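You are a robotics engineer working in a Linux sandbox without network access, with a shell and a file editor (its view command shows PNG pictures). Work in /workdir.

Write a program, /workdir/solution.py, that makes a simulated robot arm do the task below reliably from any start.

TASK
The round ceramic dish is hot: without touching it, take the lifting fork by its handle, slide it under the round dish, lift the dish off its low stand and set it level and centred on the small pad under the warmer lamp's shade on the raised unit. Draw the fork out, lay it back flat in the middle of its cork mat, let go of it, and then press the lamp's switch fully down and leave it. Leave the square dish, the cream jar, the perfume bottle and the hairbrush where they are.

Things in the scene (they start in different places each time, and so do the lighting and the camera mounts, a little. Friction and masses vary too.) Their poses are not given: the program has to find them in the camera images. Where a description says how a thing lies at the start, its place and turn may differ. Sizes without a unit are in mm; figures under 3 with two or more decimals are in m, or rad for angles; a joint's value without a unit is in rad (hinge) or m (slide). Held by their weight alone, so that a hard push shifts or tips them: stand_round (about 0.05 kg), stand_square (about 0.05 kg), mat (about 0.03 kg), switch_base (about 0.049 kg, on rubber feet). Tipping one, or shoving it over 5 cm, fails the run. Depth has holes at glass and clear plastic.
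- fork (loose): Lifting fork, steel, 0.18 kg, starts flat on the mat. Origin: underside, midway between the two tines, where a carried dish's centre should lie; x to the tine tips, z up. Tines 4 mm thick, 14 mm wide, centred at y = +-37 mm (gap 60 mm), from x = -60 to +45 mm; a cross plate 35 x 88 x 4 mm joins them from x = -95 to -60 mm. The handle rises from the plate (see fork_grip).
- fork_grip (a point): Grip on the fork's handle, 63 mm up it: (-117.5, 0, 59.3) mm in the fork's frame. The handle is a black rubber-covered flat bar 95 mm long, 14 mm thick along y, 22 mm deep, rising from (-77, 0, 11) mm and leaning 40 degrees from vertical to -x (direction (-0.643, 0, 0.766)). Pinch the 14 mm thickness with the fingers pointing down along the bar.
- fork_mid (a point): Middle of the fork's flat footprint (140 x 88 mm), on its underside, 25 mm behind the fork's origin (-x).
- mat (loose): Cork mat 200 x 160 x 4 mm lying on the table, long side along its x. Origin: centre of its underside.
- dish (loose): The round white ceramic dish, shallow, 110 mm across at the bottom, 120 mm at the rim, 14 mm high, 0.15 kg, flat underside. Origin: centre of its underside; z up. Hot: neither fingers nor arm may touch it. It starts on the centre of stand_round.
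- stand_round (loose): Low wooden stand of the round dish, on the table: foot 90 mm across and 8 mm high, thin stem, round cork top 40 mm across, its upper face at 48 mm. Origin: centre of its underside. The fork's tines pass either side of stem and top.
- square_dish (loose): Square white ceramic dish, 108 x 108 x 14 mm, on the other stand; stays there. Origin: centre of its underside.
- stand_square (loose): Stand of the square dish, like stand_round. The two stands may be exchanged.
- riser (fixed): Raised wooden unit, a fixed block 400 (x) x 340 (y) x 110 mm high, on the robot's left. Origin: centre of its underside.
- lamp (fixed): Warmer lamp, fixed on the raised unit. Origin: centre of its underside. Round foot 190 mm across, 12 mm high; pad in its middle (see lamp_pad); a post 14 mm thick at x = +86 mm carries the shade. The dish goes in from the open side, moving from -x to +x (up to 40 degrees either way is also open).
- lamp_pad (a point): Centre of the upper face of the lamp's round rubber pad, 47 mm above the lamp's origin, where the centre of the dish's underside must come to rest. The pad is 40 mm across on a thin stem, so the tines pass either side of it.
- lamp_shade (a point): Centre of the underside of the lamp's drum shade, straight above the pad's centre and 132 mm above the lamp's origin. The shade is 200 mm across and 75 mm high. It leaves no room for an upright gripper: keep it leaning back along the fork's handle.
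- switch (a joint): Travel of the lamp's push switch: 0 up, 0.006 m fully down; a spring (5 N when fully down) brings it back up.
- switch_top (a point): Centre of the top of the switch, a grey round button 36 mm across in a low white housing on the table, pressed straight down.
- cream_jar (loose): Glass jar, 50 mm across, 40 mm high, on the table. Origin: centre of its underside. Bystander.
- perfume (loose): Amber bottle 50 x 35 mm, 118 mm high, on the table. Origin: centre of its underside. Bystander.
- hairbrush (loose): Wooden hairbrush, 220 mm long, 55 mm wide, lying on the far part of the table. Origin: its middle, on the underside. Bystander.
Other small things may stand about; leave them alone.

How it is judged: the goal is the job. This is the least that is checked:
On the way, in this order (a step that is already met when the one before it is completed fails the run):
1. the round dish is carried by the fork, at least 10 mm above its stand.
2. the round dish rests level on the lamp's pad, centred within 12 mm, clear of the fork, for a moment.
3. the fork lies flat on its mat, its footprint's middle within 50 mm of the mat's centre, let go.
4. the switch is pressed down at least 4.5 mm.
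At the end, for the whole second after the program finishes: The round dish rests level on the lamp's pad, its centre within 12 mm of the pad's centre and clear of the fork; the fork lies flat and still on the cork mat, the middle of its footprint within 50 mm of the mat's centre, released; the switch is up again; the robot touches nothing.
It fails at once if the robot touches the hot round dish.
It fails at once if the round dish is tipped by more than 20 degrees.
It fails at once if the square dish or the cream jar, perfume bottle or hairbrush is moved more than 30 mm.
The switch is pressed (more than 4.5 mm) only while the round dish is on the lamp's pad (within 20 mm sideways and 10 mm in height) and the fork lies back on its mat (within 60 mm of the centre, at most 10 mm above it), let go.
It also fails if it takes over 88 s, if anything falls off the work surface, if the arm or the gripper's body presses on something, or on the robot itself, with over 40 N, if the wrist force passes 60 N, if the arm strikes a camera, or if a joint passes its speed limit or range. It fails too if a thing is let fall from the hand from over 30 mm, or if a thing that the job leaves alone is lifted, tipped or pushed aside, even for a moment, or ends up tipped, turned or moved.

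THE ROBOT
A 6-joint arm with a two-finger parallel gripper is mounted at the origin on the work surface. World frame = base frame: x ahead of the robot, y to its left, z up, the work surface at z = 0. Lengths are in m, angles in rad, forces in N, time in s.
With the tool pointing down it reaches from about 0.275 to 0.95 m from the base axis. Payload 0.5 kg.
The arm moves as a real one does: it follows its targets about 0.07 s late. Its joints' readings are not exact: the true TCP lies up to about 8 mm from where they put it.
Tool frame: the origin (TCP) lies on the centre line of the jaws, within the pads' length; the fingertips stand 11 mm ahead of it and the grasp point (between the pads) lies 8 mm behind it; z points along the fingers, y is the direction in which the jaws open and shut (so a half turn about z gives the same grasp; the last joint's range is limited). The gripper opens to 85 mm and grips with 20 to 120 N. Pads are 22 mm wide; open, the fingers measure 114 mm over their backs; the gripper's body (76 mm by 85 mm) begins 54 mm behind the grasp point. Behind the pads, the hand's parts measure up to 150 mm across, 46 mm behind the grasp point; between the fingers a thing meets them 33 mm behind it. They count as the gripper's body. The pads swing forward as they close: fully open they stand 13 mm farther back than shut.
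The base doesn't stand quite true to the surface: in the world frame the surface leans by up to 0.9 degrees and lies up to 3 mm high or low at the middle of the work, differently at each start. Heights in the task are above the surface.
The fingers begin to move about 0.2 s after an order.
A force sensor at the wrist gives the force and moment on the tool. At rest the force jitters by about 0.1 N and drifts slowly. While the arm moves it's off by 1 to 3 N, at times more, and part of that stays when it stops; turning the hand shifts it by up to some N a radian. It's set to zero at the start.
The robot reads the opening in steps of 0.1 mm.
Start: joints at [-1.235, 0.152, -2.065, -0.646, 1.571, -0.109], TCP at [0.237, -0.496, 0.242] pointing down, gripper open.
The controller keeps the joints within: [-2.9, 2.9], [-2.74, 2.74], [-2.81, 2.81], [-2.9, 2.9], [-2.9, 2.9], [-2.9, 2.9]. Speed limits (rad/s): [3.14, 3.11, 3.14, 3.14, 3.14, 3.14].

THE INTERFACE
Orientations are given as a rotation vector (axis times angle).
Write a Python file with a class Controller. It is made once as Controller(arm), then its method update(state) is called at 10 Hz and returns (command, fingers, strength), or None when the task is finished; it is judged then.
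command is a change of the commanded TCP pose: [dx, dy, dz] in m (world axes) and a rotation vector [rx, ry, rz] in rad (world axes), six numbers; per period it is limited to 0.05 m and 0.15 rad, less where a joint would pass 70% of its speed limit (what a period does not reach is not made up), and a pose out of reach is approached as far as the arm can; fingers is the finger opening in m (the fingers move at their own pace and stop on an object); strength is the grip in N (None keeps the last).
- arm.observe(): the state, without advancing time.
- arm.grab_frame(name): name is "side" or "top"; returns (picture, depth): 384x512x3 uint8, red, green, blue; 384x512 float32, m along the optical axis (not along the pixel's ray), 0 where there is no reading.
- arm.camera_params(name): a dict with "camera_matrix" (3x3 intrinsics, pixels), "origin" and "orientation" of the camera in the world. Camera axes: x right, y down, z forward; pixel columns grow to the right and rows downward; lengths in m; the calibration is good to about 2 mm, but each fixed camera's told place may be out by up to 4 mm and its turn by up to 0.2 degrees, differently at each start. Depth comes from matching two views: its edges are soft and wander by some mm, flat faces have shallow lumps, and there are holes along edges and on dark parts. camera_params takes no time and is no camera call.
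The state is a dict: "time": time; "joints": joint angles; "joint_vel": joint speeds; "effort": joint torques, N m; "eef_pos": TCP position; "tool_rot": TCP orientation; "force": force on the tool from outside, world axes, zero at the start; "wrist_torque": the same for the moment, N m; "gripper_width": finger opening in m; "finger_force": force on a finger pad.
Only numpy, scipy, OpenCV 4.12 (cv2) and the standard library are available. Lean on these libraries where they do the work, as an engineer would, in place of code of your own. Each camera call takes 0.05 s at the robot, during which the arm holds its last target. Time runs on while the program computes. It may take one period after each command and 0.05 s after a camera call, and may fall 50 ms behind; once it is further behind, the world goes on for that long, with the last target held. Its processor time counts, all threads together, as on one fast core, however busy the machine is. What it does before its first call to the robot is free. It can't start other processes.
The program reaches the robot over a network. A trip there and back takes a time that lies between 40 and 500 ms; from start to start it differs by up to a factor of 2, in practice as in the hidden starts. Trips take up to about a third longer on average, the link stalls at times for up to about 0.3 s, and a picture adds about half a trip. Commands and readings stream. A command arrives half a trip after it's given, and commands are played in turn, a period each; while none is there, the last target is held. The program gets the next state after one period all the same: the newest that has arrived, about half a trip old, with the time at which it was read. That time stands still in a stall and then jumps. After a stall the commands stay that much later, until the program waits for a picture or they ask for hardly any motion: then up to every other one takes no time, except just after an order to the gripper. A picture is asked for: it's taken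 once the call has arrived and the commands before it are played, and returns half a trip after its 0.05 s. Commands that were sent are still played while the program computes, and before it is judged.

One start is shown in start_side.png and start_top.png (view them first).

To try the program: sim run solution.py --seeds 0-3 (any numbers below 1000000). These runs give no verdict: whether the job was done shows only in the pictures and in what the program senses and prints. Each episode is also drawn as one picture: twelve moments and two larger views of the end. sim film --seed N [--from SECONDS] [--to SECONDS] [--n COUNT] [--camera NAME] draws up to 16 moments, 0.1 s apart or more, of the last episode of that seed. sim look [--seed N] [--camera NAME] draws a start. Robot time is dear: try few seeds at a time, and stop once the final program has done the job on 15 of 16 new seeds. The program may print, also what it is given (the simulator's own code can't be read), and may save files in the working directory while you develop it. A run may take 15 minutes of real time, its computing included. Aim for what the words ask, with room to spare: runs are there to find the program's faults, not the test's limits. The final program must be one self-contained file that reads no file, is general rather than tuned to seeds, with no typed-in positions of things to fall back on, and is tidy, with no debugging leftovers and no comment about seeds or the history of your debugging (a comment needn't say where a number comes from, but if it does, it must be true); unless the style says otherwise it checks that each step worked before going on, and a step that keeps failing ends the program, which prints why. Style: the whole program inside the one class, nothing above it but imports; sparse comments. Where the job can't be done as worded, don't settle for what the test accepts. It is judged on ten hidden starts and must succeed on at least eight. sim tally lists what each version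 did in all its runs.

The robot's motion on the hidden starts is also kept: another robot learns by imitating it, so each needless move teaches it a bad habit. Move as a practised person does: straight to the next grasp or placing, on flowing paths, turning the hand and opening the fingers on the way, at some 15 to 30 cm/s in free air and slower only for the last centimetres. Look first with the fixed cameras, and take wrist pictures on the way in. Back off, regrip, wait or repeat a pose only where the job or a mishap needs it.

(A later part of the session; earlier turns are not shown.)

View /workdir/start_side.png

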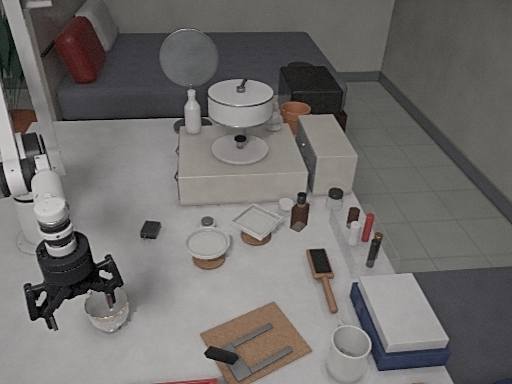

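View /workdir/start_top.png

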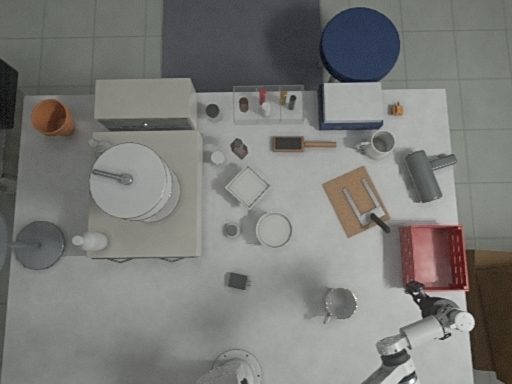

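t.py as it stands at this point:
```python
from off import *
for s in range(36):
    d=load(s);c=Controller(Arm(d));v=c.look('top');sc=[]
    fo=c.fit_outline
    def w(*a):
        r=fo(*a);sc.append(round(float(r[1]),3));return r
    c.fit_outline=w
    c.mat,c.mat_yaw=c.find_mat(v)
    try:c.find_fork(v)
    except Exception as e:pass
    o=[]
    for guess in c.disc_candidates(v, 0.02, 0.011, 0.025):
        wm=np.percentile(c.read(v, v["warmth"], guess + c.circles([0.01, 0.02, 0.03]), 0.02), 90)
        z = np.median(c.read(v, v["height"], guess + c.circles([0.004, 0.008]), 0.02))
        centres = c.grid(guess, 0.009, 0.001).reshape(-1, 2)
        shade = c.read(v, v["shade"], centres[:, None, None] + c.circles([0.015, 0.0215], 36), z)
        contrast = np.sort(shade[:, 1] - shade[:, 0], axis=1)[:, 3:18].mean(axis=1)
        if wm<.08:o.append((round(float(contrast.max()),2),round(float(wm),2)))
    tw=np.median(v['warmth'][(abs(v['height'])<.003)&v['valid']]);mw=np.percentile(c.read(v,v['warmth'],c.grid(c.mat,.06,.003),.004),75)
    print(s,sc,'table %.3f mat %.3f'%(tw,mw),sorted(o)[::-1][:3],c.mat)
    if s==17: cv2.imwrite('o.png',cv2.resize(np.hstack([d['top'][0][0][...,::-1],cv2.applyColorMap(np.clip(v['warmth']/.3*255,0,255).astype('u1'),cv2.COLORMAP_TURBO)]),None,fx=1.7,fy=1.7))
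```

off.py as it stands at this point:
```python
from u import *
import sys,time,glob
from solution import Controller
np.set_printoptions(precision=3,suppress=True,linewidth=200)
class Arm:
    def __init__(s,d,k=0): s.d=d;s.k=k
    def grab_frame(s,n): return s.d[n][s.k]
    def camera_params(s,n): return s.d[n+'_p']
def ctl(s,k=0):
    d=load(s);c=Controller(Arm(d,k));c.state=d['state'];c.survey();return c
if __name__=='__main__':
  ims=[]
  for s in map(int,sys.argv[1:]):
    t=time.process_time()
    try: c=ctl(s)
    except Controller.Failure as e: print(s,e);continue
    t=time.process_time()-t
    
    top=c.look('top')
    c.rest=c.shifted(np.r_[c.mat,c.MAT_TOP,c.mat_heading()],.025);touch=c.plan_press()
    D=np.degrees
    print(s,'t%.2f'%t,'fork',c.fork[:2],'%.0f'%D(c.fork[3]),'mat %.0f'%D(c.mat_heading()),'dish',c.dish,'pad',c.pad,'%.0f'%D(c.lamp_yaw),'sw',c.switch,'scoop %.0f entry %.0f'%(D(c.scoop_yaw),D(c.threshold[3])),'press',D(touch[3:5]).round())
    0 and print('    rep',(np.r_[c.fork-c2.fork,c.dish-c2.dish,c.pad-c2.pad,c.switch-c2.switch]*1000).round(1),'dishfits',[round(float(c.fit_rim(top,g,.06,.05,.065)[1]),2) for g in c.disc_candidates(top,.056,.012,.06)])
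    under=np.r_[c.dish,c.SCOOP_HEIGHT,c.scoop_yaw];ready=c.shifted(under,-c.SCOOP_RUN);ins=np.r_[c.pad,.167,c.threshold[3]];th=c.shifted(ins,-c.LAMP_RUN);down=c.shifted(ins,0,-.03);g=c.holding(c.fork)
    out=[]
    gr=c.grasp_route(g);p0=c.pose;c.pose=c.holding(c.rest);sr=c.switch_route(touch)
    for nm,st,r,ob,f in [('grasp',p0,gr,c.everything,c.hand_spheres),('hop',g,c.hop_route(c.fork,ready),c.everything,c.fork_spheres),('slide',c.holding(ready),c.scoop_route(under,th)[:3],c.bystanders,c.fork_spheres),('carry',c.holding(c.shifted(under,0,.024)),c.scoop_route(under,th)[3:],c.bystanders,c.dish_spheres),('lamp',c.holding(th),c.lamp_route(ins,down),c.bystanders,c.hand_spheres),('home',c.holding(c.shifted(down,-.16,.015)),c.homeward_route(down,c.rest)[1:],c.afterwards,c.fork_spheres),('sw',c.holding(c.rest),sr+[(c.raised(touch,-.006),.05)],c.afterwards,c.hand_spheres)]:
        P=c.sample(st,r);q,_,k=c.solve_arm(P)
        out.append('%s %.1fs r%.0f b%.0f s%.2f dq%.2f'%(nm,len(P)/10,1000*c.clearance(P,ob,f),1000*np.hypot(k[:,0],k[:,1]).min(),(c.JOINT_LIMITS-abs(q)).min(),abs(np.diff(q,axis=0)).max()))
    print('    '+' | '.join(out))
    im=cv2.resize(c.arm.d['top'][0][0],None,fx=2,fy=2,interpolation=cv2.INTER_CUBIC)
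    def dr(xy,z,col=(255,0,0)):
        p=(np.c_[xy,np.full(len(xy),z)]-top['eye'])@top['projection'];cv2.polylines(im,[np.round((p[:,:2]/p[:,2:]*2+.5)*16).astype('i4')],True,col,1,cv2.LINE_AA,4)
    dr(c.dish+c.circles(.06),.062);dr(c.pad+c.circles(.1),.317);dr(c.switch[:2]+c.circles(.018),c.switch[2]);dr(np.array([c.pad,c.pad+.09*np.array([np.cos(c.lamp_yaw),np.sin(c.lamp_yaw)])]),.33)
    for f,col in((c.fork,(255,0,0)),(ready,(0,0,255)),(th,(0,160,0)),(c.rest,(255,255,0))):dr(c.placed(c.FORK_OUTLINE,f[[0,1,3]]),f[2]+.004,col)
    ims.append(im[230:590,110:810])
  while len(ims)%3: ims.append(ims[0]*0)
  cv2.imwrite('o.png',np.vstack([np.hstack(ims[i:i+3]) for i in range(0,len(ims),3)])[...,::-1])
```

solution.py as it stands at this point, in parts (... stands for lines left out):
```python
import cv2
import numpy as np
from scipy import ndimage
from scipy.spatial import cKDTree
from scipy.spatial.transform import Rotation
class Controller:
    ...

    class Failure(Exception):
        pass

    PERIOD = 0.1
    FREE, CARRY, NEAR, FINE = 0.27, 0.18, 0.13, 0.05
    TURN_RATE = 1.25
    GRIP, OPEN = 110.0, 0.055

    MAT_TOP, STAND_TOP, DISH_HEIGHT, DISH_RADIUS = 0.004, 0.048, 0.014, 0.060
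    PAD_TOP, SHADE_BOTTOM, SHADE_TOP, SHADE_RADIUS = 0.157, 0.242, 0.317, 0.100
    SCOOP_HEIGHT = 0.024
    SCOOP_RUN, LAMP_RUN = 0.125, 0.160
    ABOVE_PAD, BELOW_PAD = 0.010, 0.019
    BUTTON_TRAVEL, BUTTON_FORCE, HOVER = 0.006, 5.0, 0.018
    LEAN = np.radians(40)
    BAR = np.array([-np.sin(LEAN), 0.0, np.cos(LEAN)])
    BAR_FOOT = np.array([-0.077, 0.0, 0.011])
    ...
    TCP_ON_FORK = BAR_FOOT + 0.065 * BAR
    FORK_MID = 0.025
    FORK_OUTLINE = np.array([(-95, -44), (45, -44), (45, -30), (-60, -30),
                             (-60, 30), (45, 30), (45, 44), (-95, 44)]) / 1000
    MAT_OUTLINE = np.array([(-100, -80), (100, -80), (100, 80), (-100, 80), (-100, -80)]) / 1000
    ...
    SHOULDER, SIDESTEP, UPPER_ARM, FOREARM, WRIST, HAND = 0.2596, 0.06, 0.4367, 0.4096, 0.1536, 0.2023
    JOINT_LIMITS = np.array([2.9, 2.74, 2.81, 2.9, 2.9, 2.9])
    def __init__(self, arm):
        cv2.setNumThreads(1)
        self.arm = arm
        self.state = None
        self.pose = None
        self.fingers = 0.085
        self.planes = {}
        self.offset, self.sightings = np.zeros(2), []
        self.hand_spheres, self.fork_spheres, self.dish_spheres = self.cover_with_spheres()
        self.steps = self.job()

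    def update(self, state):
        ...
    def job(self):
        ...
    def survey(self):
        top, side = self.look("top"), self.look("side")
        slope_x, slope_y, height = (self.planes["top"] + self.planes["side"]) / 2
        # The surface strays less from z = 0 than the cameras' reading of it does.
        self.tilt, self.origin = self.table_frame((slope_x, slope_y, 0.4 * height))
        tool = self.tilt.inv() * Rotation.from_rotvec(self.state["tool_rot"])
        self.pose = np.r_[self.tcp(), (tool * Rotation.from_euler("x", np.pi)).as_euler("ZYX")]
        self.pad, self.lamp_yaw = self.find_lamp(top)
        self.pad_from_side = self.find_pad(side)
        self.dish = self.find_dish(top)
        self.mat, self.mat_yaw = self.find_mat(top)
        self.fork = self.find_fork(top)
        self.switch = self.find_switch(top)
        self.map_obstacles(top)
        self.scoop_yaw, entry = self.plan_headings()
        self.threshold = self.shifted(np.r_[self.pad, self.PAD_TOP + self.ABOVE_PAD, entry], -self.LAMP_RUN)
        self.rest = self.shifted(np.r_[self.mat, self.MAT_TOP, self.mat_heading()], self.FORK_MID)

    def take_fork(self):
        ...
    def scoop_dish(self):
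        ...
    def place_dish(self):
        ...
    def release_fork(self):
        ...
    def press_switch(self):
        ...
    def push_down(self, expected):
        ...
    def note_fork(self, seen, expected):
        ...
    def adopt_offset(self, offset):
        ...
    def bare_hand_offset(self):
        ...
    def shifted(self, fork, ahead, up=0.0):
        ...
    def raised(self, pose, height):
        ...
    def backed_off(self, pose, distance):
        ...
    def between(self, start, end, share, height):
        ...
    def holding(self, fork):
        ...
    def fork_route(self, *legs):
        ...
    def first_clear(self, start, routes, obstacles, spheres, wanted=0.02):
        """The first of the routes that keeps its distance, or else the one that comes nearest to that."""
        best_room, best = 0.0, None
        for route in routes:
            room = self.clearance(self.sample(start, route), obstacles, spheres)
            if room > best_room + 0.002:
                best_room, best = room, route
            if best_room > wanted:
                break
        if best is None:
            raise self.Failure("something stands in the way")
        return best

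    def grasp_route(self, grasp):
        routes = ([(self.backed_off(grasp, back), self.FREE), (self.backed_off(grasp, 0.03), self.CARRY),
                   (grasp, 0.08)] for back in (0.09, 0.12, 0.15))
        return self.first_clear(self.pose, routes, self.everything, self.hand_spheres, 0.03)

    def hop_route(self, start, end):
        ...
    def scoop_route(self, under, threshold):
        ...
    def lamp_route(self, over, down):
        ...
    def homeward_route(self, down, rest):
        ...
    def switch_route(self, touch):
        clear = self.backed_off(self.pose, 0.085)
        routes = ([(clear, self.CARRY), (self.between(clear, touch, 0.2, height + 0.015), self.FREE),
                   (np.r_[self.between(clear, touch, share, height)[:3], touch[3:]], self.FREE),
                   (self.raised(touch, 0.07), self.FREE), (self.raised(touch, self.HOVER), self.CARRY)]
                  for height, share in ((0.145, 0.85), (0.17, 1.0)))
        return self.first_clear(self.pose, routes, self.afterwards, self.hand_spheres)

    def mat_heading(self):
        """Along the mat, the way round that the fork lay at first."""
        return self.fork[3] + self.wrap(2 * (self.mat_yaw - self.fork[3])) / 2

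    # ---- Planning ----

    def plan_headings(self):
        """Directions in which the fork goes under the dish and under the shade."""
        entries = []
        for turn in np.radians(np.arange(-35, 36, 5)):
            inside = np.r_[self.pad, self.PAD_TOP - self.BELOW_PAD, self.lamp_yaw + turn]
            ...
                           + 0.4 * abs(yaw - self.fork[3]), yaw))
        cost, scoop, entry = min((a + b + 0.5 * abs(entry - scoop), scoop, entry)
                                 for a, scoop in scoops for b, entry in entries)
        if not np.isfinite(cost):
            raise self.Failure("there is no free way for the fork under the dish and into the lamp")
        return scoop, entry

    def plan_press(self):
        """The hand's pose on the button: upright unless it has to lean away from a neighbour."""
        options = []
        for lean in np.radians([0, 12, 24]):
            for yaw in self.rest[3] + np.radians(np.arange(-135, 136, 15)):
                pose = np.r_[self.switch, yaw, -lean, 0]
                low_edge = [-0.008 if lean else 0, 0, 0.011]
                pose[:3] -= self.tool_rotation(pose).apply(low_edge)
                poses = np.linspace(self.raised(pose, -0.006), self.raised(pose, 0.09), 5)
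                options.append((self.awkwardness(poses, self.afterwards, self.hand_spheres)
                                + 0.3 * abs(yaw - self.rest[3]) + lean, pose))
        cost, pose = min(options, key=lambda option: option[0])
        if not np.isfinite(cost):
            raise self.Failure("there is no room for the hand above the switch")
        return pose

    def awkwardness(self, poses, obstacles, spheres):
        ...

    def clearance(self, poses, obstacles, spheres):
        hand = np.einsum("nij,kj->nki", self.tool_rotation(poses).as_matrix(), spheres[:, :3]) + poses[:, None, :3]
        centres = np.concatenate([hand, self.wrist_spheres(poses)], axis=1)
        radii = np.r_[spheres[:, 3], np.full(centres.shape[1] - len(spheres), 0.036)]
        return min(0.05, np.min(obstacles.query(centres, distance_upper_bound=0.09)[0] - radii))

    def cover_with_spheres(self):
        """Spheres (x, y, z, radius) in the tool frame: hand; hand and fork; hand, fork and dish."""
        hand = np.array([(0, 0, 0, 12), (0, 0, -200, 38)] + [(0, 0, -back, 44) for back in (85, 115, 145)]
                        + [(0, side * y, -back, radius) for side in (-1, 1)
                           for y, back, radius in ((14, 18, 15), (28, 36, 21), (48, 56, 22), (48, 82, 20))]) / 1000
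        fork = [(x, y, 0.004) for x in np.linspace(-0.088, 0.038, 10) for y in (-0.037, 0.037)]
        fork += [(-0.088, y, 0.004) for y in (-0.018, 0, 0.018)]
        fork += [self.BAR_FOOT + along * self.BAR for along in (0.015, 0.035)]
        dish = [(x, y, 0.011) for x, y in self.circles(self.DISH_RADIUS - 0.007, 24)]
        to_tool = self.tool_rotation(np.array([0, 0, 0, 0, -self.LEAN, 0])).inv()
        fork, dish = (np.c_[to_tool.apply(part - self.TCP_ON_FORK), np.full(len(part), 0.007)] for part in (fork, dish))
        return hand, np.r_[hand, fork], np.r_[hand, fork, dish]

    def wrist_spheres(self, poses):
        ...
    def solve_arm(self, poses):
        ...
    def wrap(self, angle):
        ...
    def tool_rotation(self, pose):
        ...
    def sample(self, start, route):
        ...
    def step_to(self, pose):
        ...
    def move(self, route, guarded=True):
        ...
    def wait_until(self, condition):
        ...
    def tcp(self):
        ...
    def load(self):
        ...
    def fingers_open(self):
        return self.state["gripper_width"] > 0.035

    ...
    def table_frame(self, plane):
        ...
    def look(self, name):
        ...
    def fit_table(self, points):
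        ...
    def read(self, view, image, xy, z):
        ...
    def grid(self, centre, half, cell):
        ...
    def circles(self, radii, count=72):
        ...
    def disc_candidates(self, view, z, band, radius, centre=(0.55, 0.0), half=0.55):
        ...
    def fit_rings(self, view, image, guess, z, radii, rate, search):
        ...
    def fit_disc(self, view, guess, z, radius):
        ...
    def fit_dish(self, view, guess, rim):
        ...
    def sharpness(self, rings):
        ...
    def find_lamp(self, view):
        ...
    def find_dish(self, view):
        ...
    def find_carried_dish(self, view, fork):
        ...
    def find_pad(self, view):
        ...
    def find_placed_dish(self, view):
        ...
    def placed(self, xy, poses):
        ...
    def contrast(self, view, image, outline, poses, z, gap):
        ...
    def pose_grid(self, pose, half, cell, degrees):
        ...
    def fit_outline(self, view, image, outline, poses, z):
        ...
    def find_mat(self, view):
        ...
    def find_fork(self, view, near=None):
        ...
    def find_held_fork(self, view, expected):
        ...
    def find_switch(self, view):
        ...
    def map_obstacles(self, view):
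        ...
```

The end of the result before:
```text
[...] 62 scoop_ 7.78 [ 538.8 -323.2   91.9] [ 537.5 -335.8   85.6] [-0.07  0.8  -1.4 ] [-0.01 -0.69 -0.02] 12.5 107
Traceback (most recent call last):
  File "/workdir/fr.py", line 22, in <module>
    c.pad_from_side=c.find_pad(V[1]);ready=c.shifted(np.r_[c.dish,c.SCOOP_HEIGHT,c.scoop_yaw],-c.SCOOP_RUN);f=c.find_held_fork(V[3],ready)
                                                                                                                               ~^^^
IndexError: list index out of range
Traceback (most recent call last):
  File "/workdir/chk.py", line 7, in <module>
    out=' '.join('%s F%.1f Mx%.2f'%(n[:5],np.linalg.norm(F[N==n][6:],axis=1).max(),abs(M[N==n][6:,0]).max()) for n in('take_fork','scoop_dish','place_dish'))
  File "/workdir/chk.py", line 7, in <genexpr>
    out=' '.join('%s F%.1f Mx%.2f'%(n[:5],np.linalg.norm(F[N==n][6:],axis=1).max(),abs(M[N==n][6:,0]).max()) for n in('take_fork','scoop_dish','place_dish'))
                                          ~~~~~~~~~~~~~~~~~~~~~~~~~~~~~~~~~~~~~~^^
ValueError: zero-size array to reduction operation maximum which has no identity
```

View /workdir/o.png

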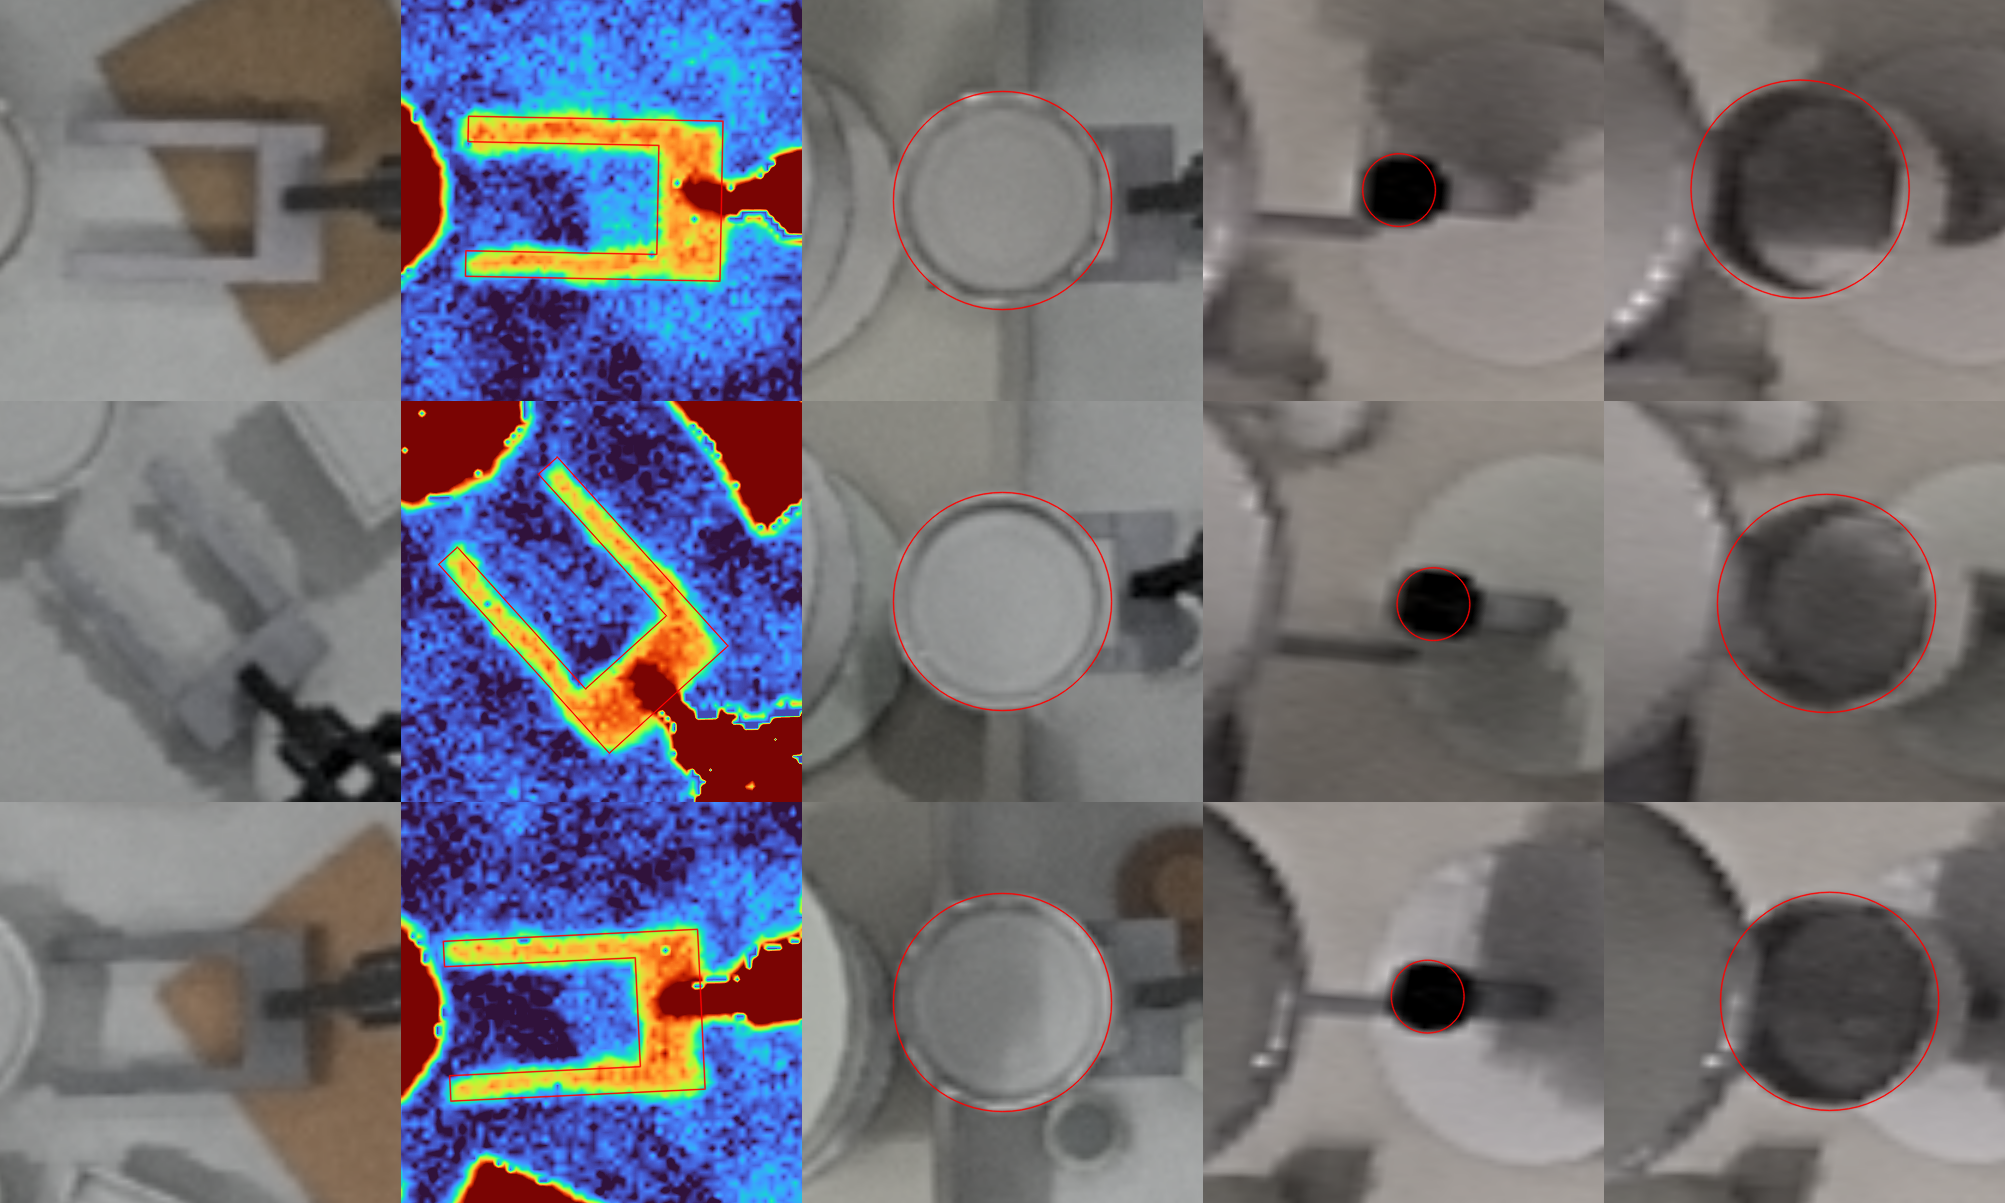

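```bash
cd /workdir; cat > t.py <<'E'
from off import *
r=pickle.load(open('data/r103.pkl','rb'));f=r['frames']
d=dict(state=r['log'][0][0],top=[f[0]['f']],side=[f[1]['f']],top_p=f[0]['p'],side_p=f[1]['p']);pickle.dump(d,open('data/s103.pkl','wb'))
c=ctl(103);g=c.holding(c.fork);print(c.fork,c.rest)
P=c.sample(c.pose,[(c.backed_off(g,.09),.27),(g,.1)]);sp=c.hand_spheres
hand=np.einsum("nij,kj->nki", c.tool_rotation(P).as_matrix(), sp[:, :3]) + P[:, None, :3]
C=np.concatenate([hand,c.wrist_spheres(P)],1);r=np.r_[sp[:,3],[.036]*5];dd,i=c.everything.query(C)
for n in range(0,len(P),2):
    k=np.argmin(dd[n]-r);print(n,k,C[n,k],c.everything.data[i[n,k]],(dd[n]-r)[k].round(3))
cv2.imwrite('o.png',cv2.resize(np.hstack([d['top'][0][0],d['side'][0][0]])[...,::-1],None,fx=1.8,fy=1.8))
E
python3 t.py
```

View /workdir/o.png

```text
[ 0.573 -0.434  0.004  0.302] [ 0.578 -0.412  0.004  0.459]
0 0 [ 0.239 -0.495  0.246] [ 0.312 -0.54   0.093] 0.163
2 0 [ 0.248 -0.495  0.24 ] [ 0.312 -0.54   0.093] 0.155
4 0 [ 0.271 -0.493  0.224] [ 0.312 -0.54   0.093] 0.133
6 0 [ 0.297 -0.492  0.206] [ 0.33  -0.54   0.097] 0.111
8 0 [ 0.323 -0.491  0.189] [ 0.33  -0.54   0.097] 0.092
10 0 [ 0.349 -0.49   0.171] [ 0.33  -0.54   0.097] 0.079
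12 0 [ 0.375 -0.488  0.153] [ 0.378 -0.54   0.097] 0.064
14 10 [ 0.384 -0.519  0.164] [ 0.378 -0.54   0.097] 0.05
16 10 [ 0.401 -0.517  0.148] [ 0.408 -0.54   0.095] 0.037
18 10 [ 0.414 -0.513  0.132] [ 0.408 -0.54   0.095] 0.026
20 11 [ 0.42  -0.532  0.132] [ 0.42  -0.546  0.096] 0.017
22 11 [ 0.432 -0.529  0.117] [ 0.438 -0.54   0.093] 0.006
24 11 [ 0.439 -0.527  0.109] [ 0.438 -0.54   0.093] -0.001
26 11 [ 0.439 -0.526  0.108] [ 0.438 -0.54   0.093] -0.002
```

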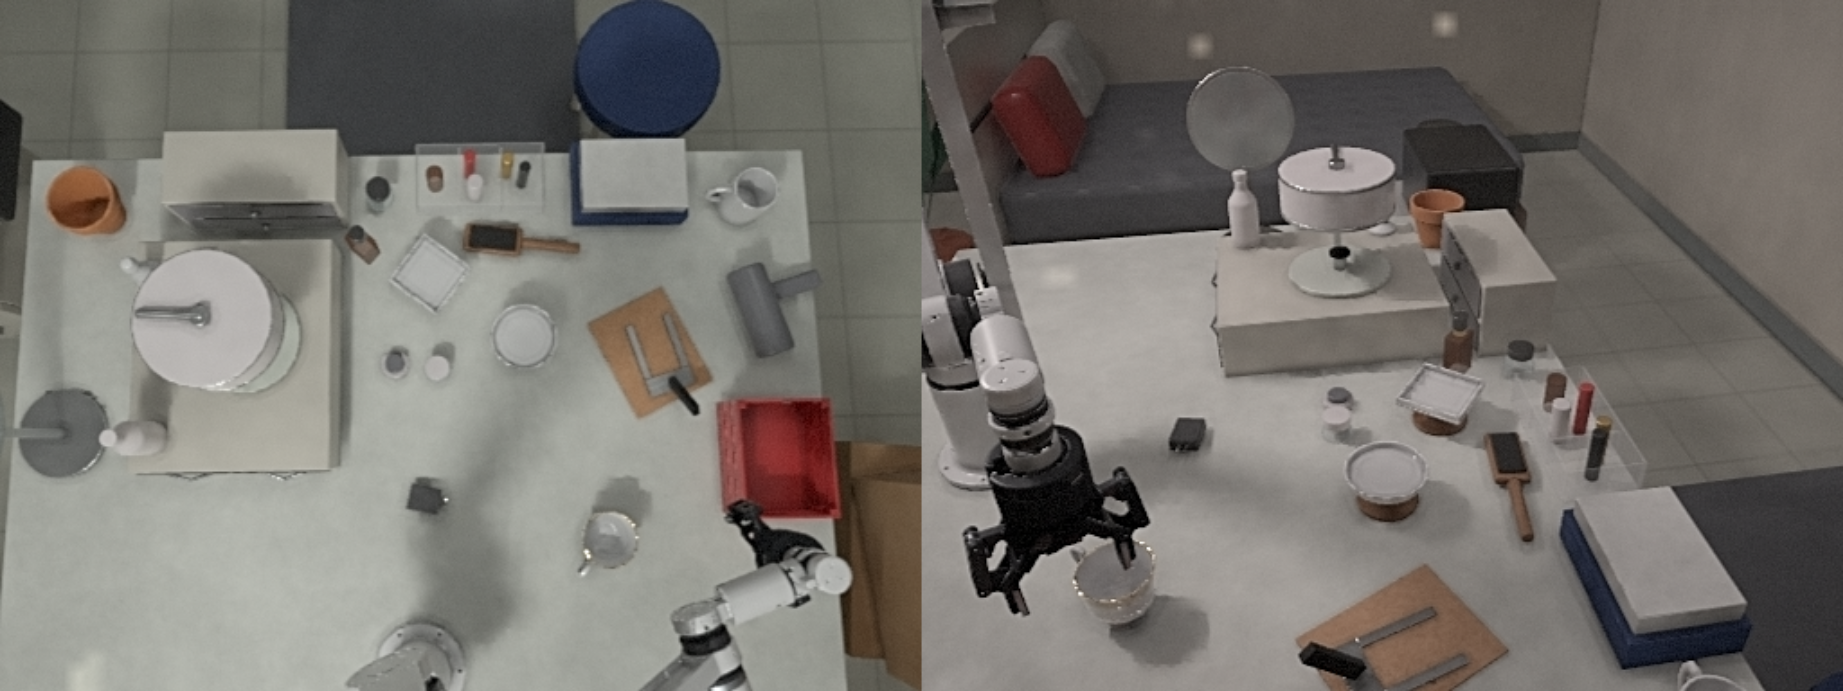

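```bash
cd /workdir; python3 - <<'E'
s=open('solution.py').read()
a=s.index('    def cover_with_spheres(');b=s.index('        fork = [(x, y, 0.004)')
s=s[:a]+'''    def cover_hand(self, opening):
        """Spheres (x, y, z, radius) in the tool frame that cover the hand at this finger opening."""
        half = 500 * opening
        pivot, crank = np.array([25 + half, 25 + 0.55 * half]), np.array([60, 85])
        finger = [(0, half + 3, 0, 12), (0, half + 8, 16, 13), (-11, *pivot, 9), (11, *pivot, 9), (0, 25, 55, 21)]
        finger += [(0, *(pivot + share * (crank - pivot)), 10) for share in (0.25, 0.5, 0.75, 1)]
        body = [(0, 0, back, 44) for back in (85, 115, 145)] + [(0, 0, 200, 38)]
        return np.r_[finger, np.multiply(finger, [1, -1, 1, 1]), body] * [1, 1, -1, 1] / 1000

    def cover_load(self):
        """The same for the hand with the fork, and for the hand with fork and dish."""
        hand = self.cover_hand(0.014)
'''+s[b:]
s=s.replace("return hand, np.r_[hand, fork]","return np.r_[hand, fork]")
s=s.replace('''        self.hand_spheres, self.fork_spheres, self.dish_spheres = self.cover_with_spheres()
''','''        self.hand_spheres = self.cover_hand(0.014)
        self.fork_spheres, self.dish_spheres = self.cover_load()
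''')
s=s.replace("    GRIP, OPEN = 110.0, 0.055\n","    GRIP = 110.0\n").replace("self.OPEN","self.opening")
s=s.replace('''        self.rest = self.shifted(np.r_[self.mat, self.MAT_TOP, self.mat_heading()], self.FORK_MID)
''','''        self.opening = self.plan_opening()
        self.rest = self.plan_rest()
''')
a=s.index('    def mat_heading(');b=s.index('    # ---- Planning')
s=s[:a]+s[b:]
s=s.replace('''    def plan_press(''','''    def plan_opening(self):
        """How wide to open the fingers for the handle: less where something stands beside it."""
        grasp = self.holding(self.fork)[None]
        for opening in (0.055, 0.047, 0.040):
            if self.clearance(grasp, self.everything, self.cover_hand(opening)) > 0.018:
                break
        return opening

    def plan_rest(self):
        """The fork in the middle of the mat, lengthwise as far as there is room for the hand."""
        lengthwise = self.fork[3] + self.wrap(2 * (self.mat_yaw - self.fork[3])) / 2
        spheres, options = self.cover_hand(self.opening), []
        for turn in np.radians(np.arange(-20, 21, 5)):
            rest = self.shifted(np.r_[self.mat, self.MAT_TOP, lengthwise + turn], self.FORK_MID)
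            options.append((self.awkwardness(self.holding(rest)[None], self.afterwards, spheres) + 8 * abs(turn), rest))
        return min(options, key=lambda option: option[0])[1]

    def plan_press(''')
s=s.replace("self.everything, self.hand_spheres, 0.03)","self.everything, self.cover_hand(self.opening))").replace("best_room, best = 0.0, None","best_room, best = -0.002, None").replace('["gripper_width"] > 0.035','["gripper_width"] > 0.033')
open('solution.py','w').write(s)
s=open('off.py').read()
s=s.replace("c.rest=c.shifted(np.r_[c.mat,c.MAT_TOP,c.mat_heading()],.025);","").replace("'mat %.0f'%D(c.mat_heading())","'mat %.0f rest %.0f open %.0f'%(D(c.mat_yaw),D(c.rest[3]),c.opening*1000)").replace("gr,c.everything,c.hand_spheres","gr,c.everything,c.cover_hand(c.opening)")
open('off.py','w').write(s)
E
export OMP_NUM_THREADS=1 OPENBLAS_NUM_THREADS=1; python3 off.py 103 $(seq 0 35) | sed -E 's/ b[0-9]+ s[0-9.]+ dq[0-9.]+//g; s/fork.*mat/mat/; s/dish.*scoop/scoop/' | paste - -
```

```text
103 t0.81 mat 26 rest 16 open 40 scoop 72 entry 74 press [46. -0.]	    grasp 2.5s r7 | hop 1.5s r12 | slide 2.4s r50 | carry 2.8s r47 | lamp 3.7s r14 | home 2.9s r28 | sw 3.8s r28
0 t0.63 mat 25 rest 25 open 55 scoop 88 entry 91 press [25. -0.]	    grasp 2.7s r50 | hop 1.8s r17 | slide 2.4s r50 | carry 2.8s r49 | lamp 3.7s r14 | home 2.7s r33 | sw 3.6s r38
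1 t0.61 mat 35 rest 35 open 55 scoop 63 entry 95 press [35. -0.]	    grasp 2.9s r38 | hop 1.3s r20 | slide 2.4s r29 | carry 2.7s r35 | lamp 3.7s r14 | home 2.9s r33 | sw 3.7s r50
2 t0.56 mat 41 rest 41 open 55 scoop 79 entry 77 press [41. -0.]	    grasp 2.7s r30 | hop 1.4s r21 | slide 2.4s r35 | carry 2.5s r35 | lamp 3.7s r14 | home 2.9s r25 | sw 3.8s r26
3 t0.61 mat 31 rest 31 open 55 scoop 55 entry 83 press [121. -12.]	    grasp 2.8s r50 | hop 1.3s r27 | slide 2.4s r23 | carry 2.8s r34 | lamp 3.7s r14 | home 2.7s r38 | sw 3.7s r22
4 t0.53 mat 28 rest 28 open 55 scoop 54 entry 93 press [28. -0.]	    grasp 2.6s r50 | hop 1.2s r26 | slide 2.4s r28 | carry 2.2s r30 | lamp 3.7s r14 | home 2.6s r34 | sw 3.5s r36
5 t0.50 mat 40 rest 40 open 55 scoop 66 entry 75 press [40. -0.]	    grasp 2.7s r50 | hop 1.3s r17 | slide 2.4s r29 | carry 2.4s r36 | lamp 3.7s r14 | home 2.6s r37 | sw 3.5s r44
6 t0.50 mat 31 rest 26 open 55 scoop 89 entry 92 press [71. -0.]	    grasp 2.7s r16 | hop 1.6s r22 | slide 2.4s r46 | carry 2.9s r47 | lamp 3.7s r14 | home 3.0s r28 | sw 3.8s r28
7 t0.57 mat 29 rest 29 open 55 scoop 34 entry 69 press [44. -0.]	    grasp 2.7s r50 | hop 1.2s r21 | slide 2.4s r21 | carry 2.1s r37 | lamp 3.7s r14 | home 2.1s r34 | sw 3.1s r26
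8 t0.49 mat 20 rest 19 open 55 scoop 68 entry 79 press [19. -0.]	    grasp 2.5s r34 | hop 1.4s r24 | slide 2.4s r29 | carry 2.8s r37 | lamp 3.7s r14 | home 2.9s r34 | sw 3.7s r44
9 t0.53 mat 41 rest 41 open 55 scoop 98 entry 100 press [41. -0.]	    grasp 2.7s r49 | hop 1.7s r18 | slide 2.4s r31 | carry 2.4s r37 | lamp 3.7s r14 | home 2.7s r34 | sw 3.6s r46
10 t0.53 mat 23 rest 23 open 55 scoop 71 entry 83 press [23. -0.]	    grasp 2.6s r50 | hop 1.5s r23 | slide 2.4s r26 | carry 2.6s r26 | lamp 3.7s r14 | home 2.7s r35 | sw 3.6s r39
11 t0.51 mat 31 rest 31 open 55 scoop 75 entry 81 press [46. -0.]	    grasp 2.6s r50 | hop 2.2s r19 | slide 2.4s r44 | carry 2.4s r33 | lamp 3.7s r14 | home 2.6s r37 | sw 3.5s r34
12 t0.47 mat 41 rest 41 open 55 scoop 71 entry 87 press [11. -0.]	    grasp 2.8s r50 | hop 2.0s r18 | slide 2.4s r23 | carry 2.1s r36 | lamp 3.7s r14 | home 2.3s r35 | sw 3.3s r36
13 t0.54 mat 43 rest 43 open 55 scoop 66 entry 83 press [43. -0.]	    grasp 2.8s r50 | hop 2.3s r17 | slide 2.4s r33 | carry 2.6s r50 | lamp 3.7s r14 | home 2.3s r36 | sw 3.3s r39
14 t0.51 mat 15 rest 15 open 55 scoop 42 entry 93 press [ 75. -12.]	    grasp 2.4s r50 | hop 2.4s r23 | slide 2.4s r19 | carry 2.1s r21 | lamp 3.7s r14 | home 2.8s r32 | sw 3.8s r32
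15 t0.53 mat 36 rest 36 open 55 scoop 97 entry 96 press [36. -0.]	    grasp 2.8s r45 | hop 1.5s r22 | slide 2.4s r50 | carry 2.4s r49 | lamp 3.7s r14 | home 2.6s r36 | sw 3.5s r37
16 t0.51 mat 25 rest 25 open 55 scoop 57 entry 97 press [-20.  -0.]	    grasp 2.7s r42 | hop 1.5s r15 | slide 2.4s r36 | carry 2.5s r49 | lamp 3.7s r14 | home 2.6s r19 | sw 3.5s r28
17 t0.48 mat 38 rest 38 open 55 scoop 93 entry 94 press [53. -0.]	    grasp 2.9s r50 | hop 1.6s r23 | slide 2.4s r37 | carry 1.8s r29 | lamp 3.7s r14 | home 2.3s r38 | sw 3.3s r34
18 t0.48 mat 18 rest 18 open 55 scoop 94 entry 95 press [18. -0.]	    grasp 2.5s r50 | hop 2.0s r22 | slide 2.4s r29 | carry 2.5s r32 | lamp 3.7s r14 | home 2.8s r33 | sw 3.6s r33
19 t0.48 mat 30 rest 25 open 55 scoop 88 entry 91 press [70. -0.]	    grasp 2.7s r27 | hop 1.7s r22 | slide 2.4s r39 | carry 2.7s r37 | lamp 3.7s r14 | home 2.6s r31 | sw 3.6s r31
20 t0.46 mat 32 rest 32 open 55 scoop 64 entry 70 press [32. -0.]	    grasp 2.6s r50 | hop 1.7s r17 | slide 2.4s r36 | carry 2.3s r27 | lamp 3.7s r14 | home 2.5s r33 | sw 3.4s r45
21 t0.47 mat 28 rest 28 open 55 scoop 77 entry 77 press [43. -0.]	    grasp 2.6s r50 | hop 1.6s r22 | slide 2.4s r30 | carry 2.4s r29 | lamp 3.7s r14 | home 2.7s r35 | sw 3.6s r22
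22 t0.51 mat 26 rest 26 open 55 scoop 87 entry 93 press [71. -0.]	    grasp 2.7s r48 | hop 1.6s r21 | slide 2.4s r47 | carry 2.5s r48 | lamp 3.7s r14 | home 2.8s r35 | sw 3.8s r36
23 t0.50 mat 15 rest 15 open 55 scoop 74 entry 82 press [45. -0.]	    grasp 2.6s r22 | hop 1.5s r19 | slide 2.4s r31 | carry 3.0s r40 | lamp 3.7s r14 | home 2.8s r33 | sw 3.8s r34
24 t0.52 mat 35 rest 35 open 55 scoop 99 entry 100 press [35. -0.]	    grasp 2.7s r50 | hop 1.7s r23 | slide 2.4s r29 | carry 2.2s r35 | lamp 3.7s r14 | home 2.5s r33 | sw 3.5s r39
25 t0.48 mat 32 rest 32 open 55 scoop 81 entry 99 press [47. -0.]	    grasp 2.7s r24 | hop 1.5s r26 | slide 2.4s r28 | carry 2.8s r38 | lamp 3.7s r14 | home 3.0s r35 | sw 4.0s r35
26 t0.50 mat 19 rest 19 open 55 scoop 84 entry 87 press [19. -0.]	    grasp 2.5s r50 | hop 1.8s r17 | slide 2.4s r50 | carry 3.0s r48 | lamp 3.7s r14 | home 2.9s r33 | sw 3.8s r37
27 t0.48 mat 32 rest 32 open 55 scoop 73 entry 73 press [32. -0.]	    grasp 2.6s r50 | hop 1.5s r23 | slide 2.4s r50 | carry 2.6s r48 | lamp 3.7s r14 | home 2.8s r33 | sw 3.8s r44
28 t0.46 mat 35 rest 35 open 55 scoop 83 entry 93 press [35. -0.]	    grasp 2.9s r50 | hop 1.6s r18 | slide 2.4s r50 | carry 2.6s r50 | lamp 3.7s r14 | home 2.6s r38 | sw 3.7s r40
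29 t0.54 mat 42 rest 37 open 55 scoop 73 entry 80 press [37. -0.]	    grasp 2.8s r27 | hop 1.4s r18 | slide 2.4s r25 | carry 2.8s r31 | lamp 3.7s r14 | home 2.8s r29 | sw 3.8s r29
30 t0.55 mat 18 rest 18 open 55 scoop 45 entry 73 press [78. -0.]	    grasp 2.5s r50 | hop 1.2s r29 | slide 2.4s r24 | carry 2.3s r28 | lamp 3.7s r14 | home 2.4s r31 | sw 3.2s r22
31 t0.55 mat 43 rest 43 open 55 scoop 81 entry 80 press [43. -0.]	    grasp 2.9s r50 | hop 1.5s r24 | slide 2.4s r18 | carry 2.3s r25 | lamp 3.7s r14 | home 2.4s r31 | sw 3.5s r34
32 t0.52 mat 42 rest 42 open 55 scoop 79 entry 97 press [42. -0.]	    grasp 2.8s r50 | hop 1.5s r17 | slide 2.4s r17 | carry 2.0s r33 | lamp 3.7s r14 | home 2.5s r34 | sw 3.4s r46
33 t0.56 mat 26 rest 26 open 55 scoop 91 entry 94 press [-34.  -0.]	    grasp 2.7s r26 | hop 1.6s r27 | slide 2.4s r40 | carry 2.4s r37 | lamp 3.7s r14 | home 2.7s r34 | sw 3.6s r37
34 t0.53 mat 35 rest 35 open 55 scoop 97 entry 98 press [35. -0.]	    grasp 2.7s r50 | hop 1.9s r20 | slide 2.4s r50 | carry 2.2s r50 | lamp 3.7s r14 | home 2.9s r36 | sw 3.8s r37
35 t0.57 mat 22 rest 22 open 55 scoop 45 entry 79 press [ 7. -0.]	    grasp 2.5s r50 | hop 1.9s r21 | slide 2.4s r19 | carry 2.3s r28 | lamp 3.7s r14 | home 2.6s r35 | sw 3.5s r36
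```

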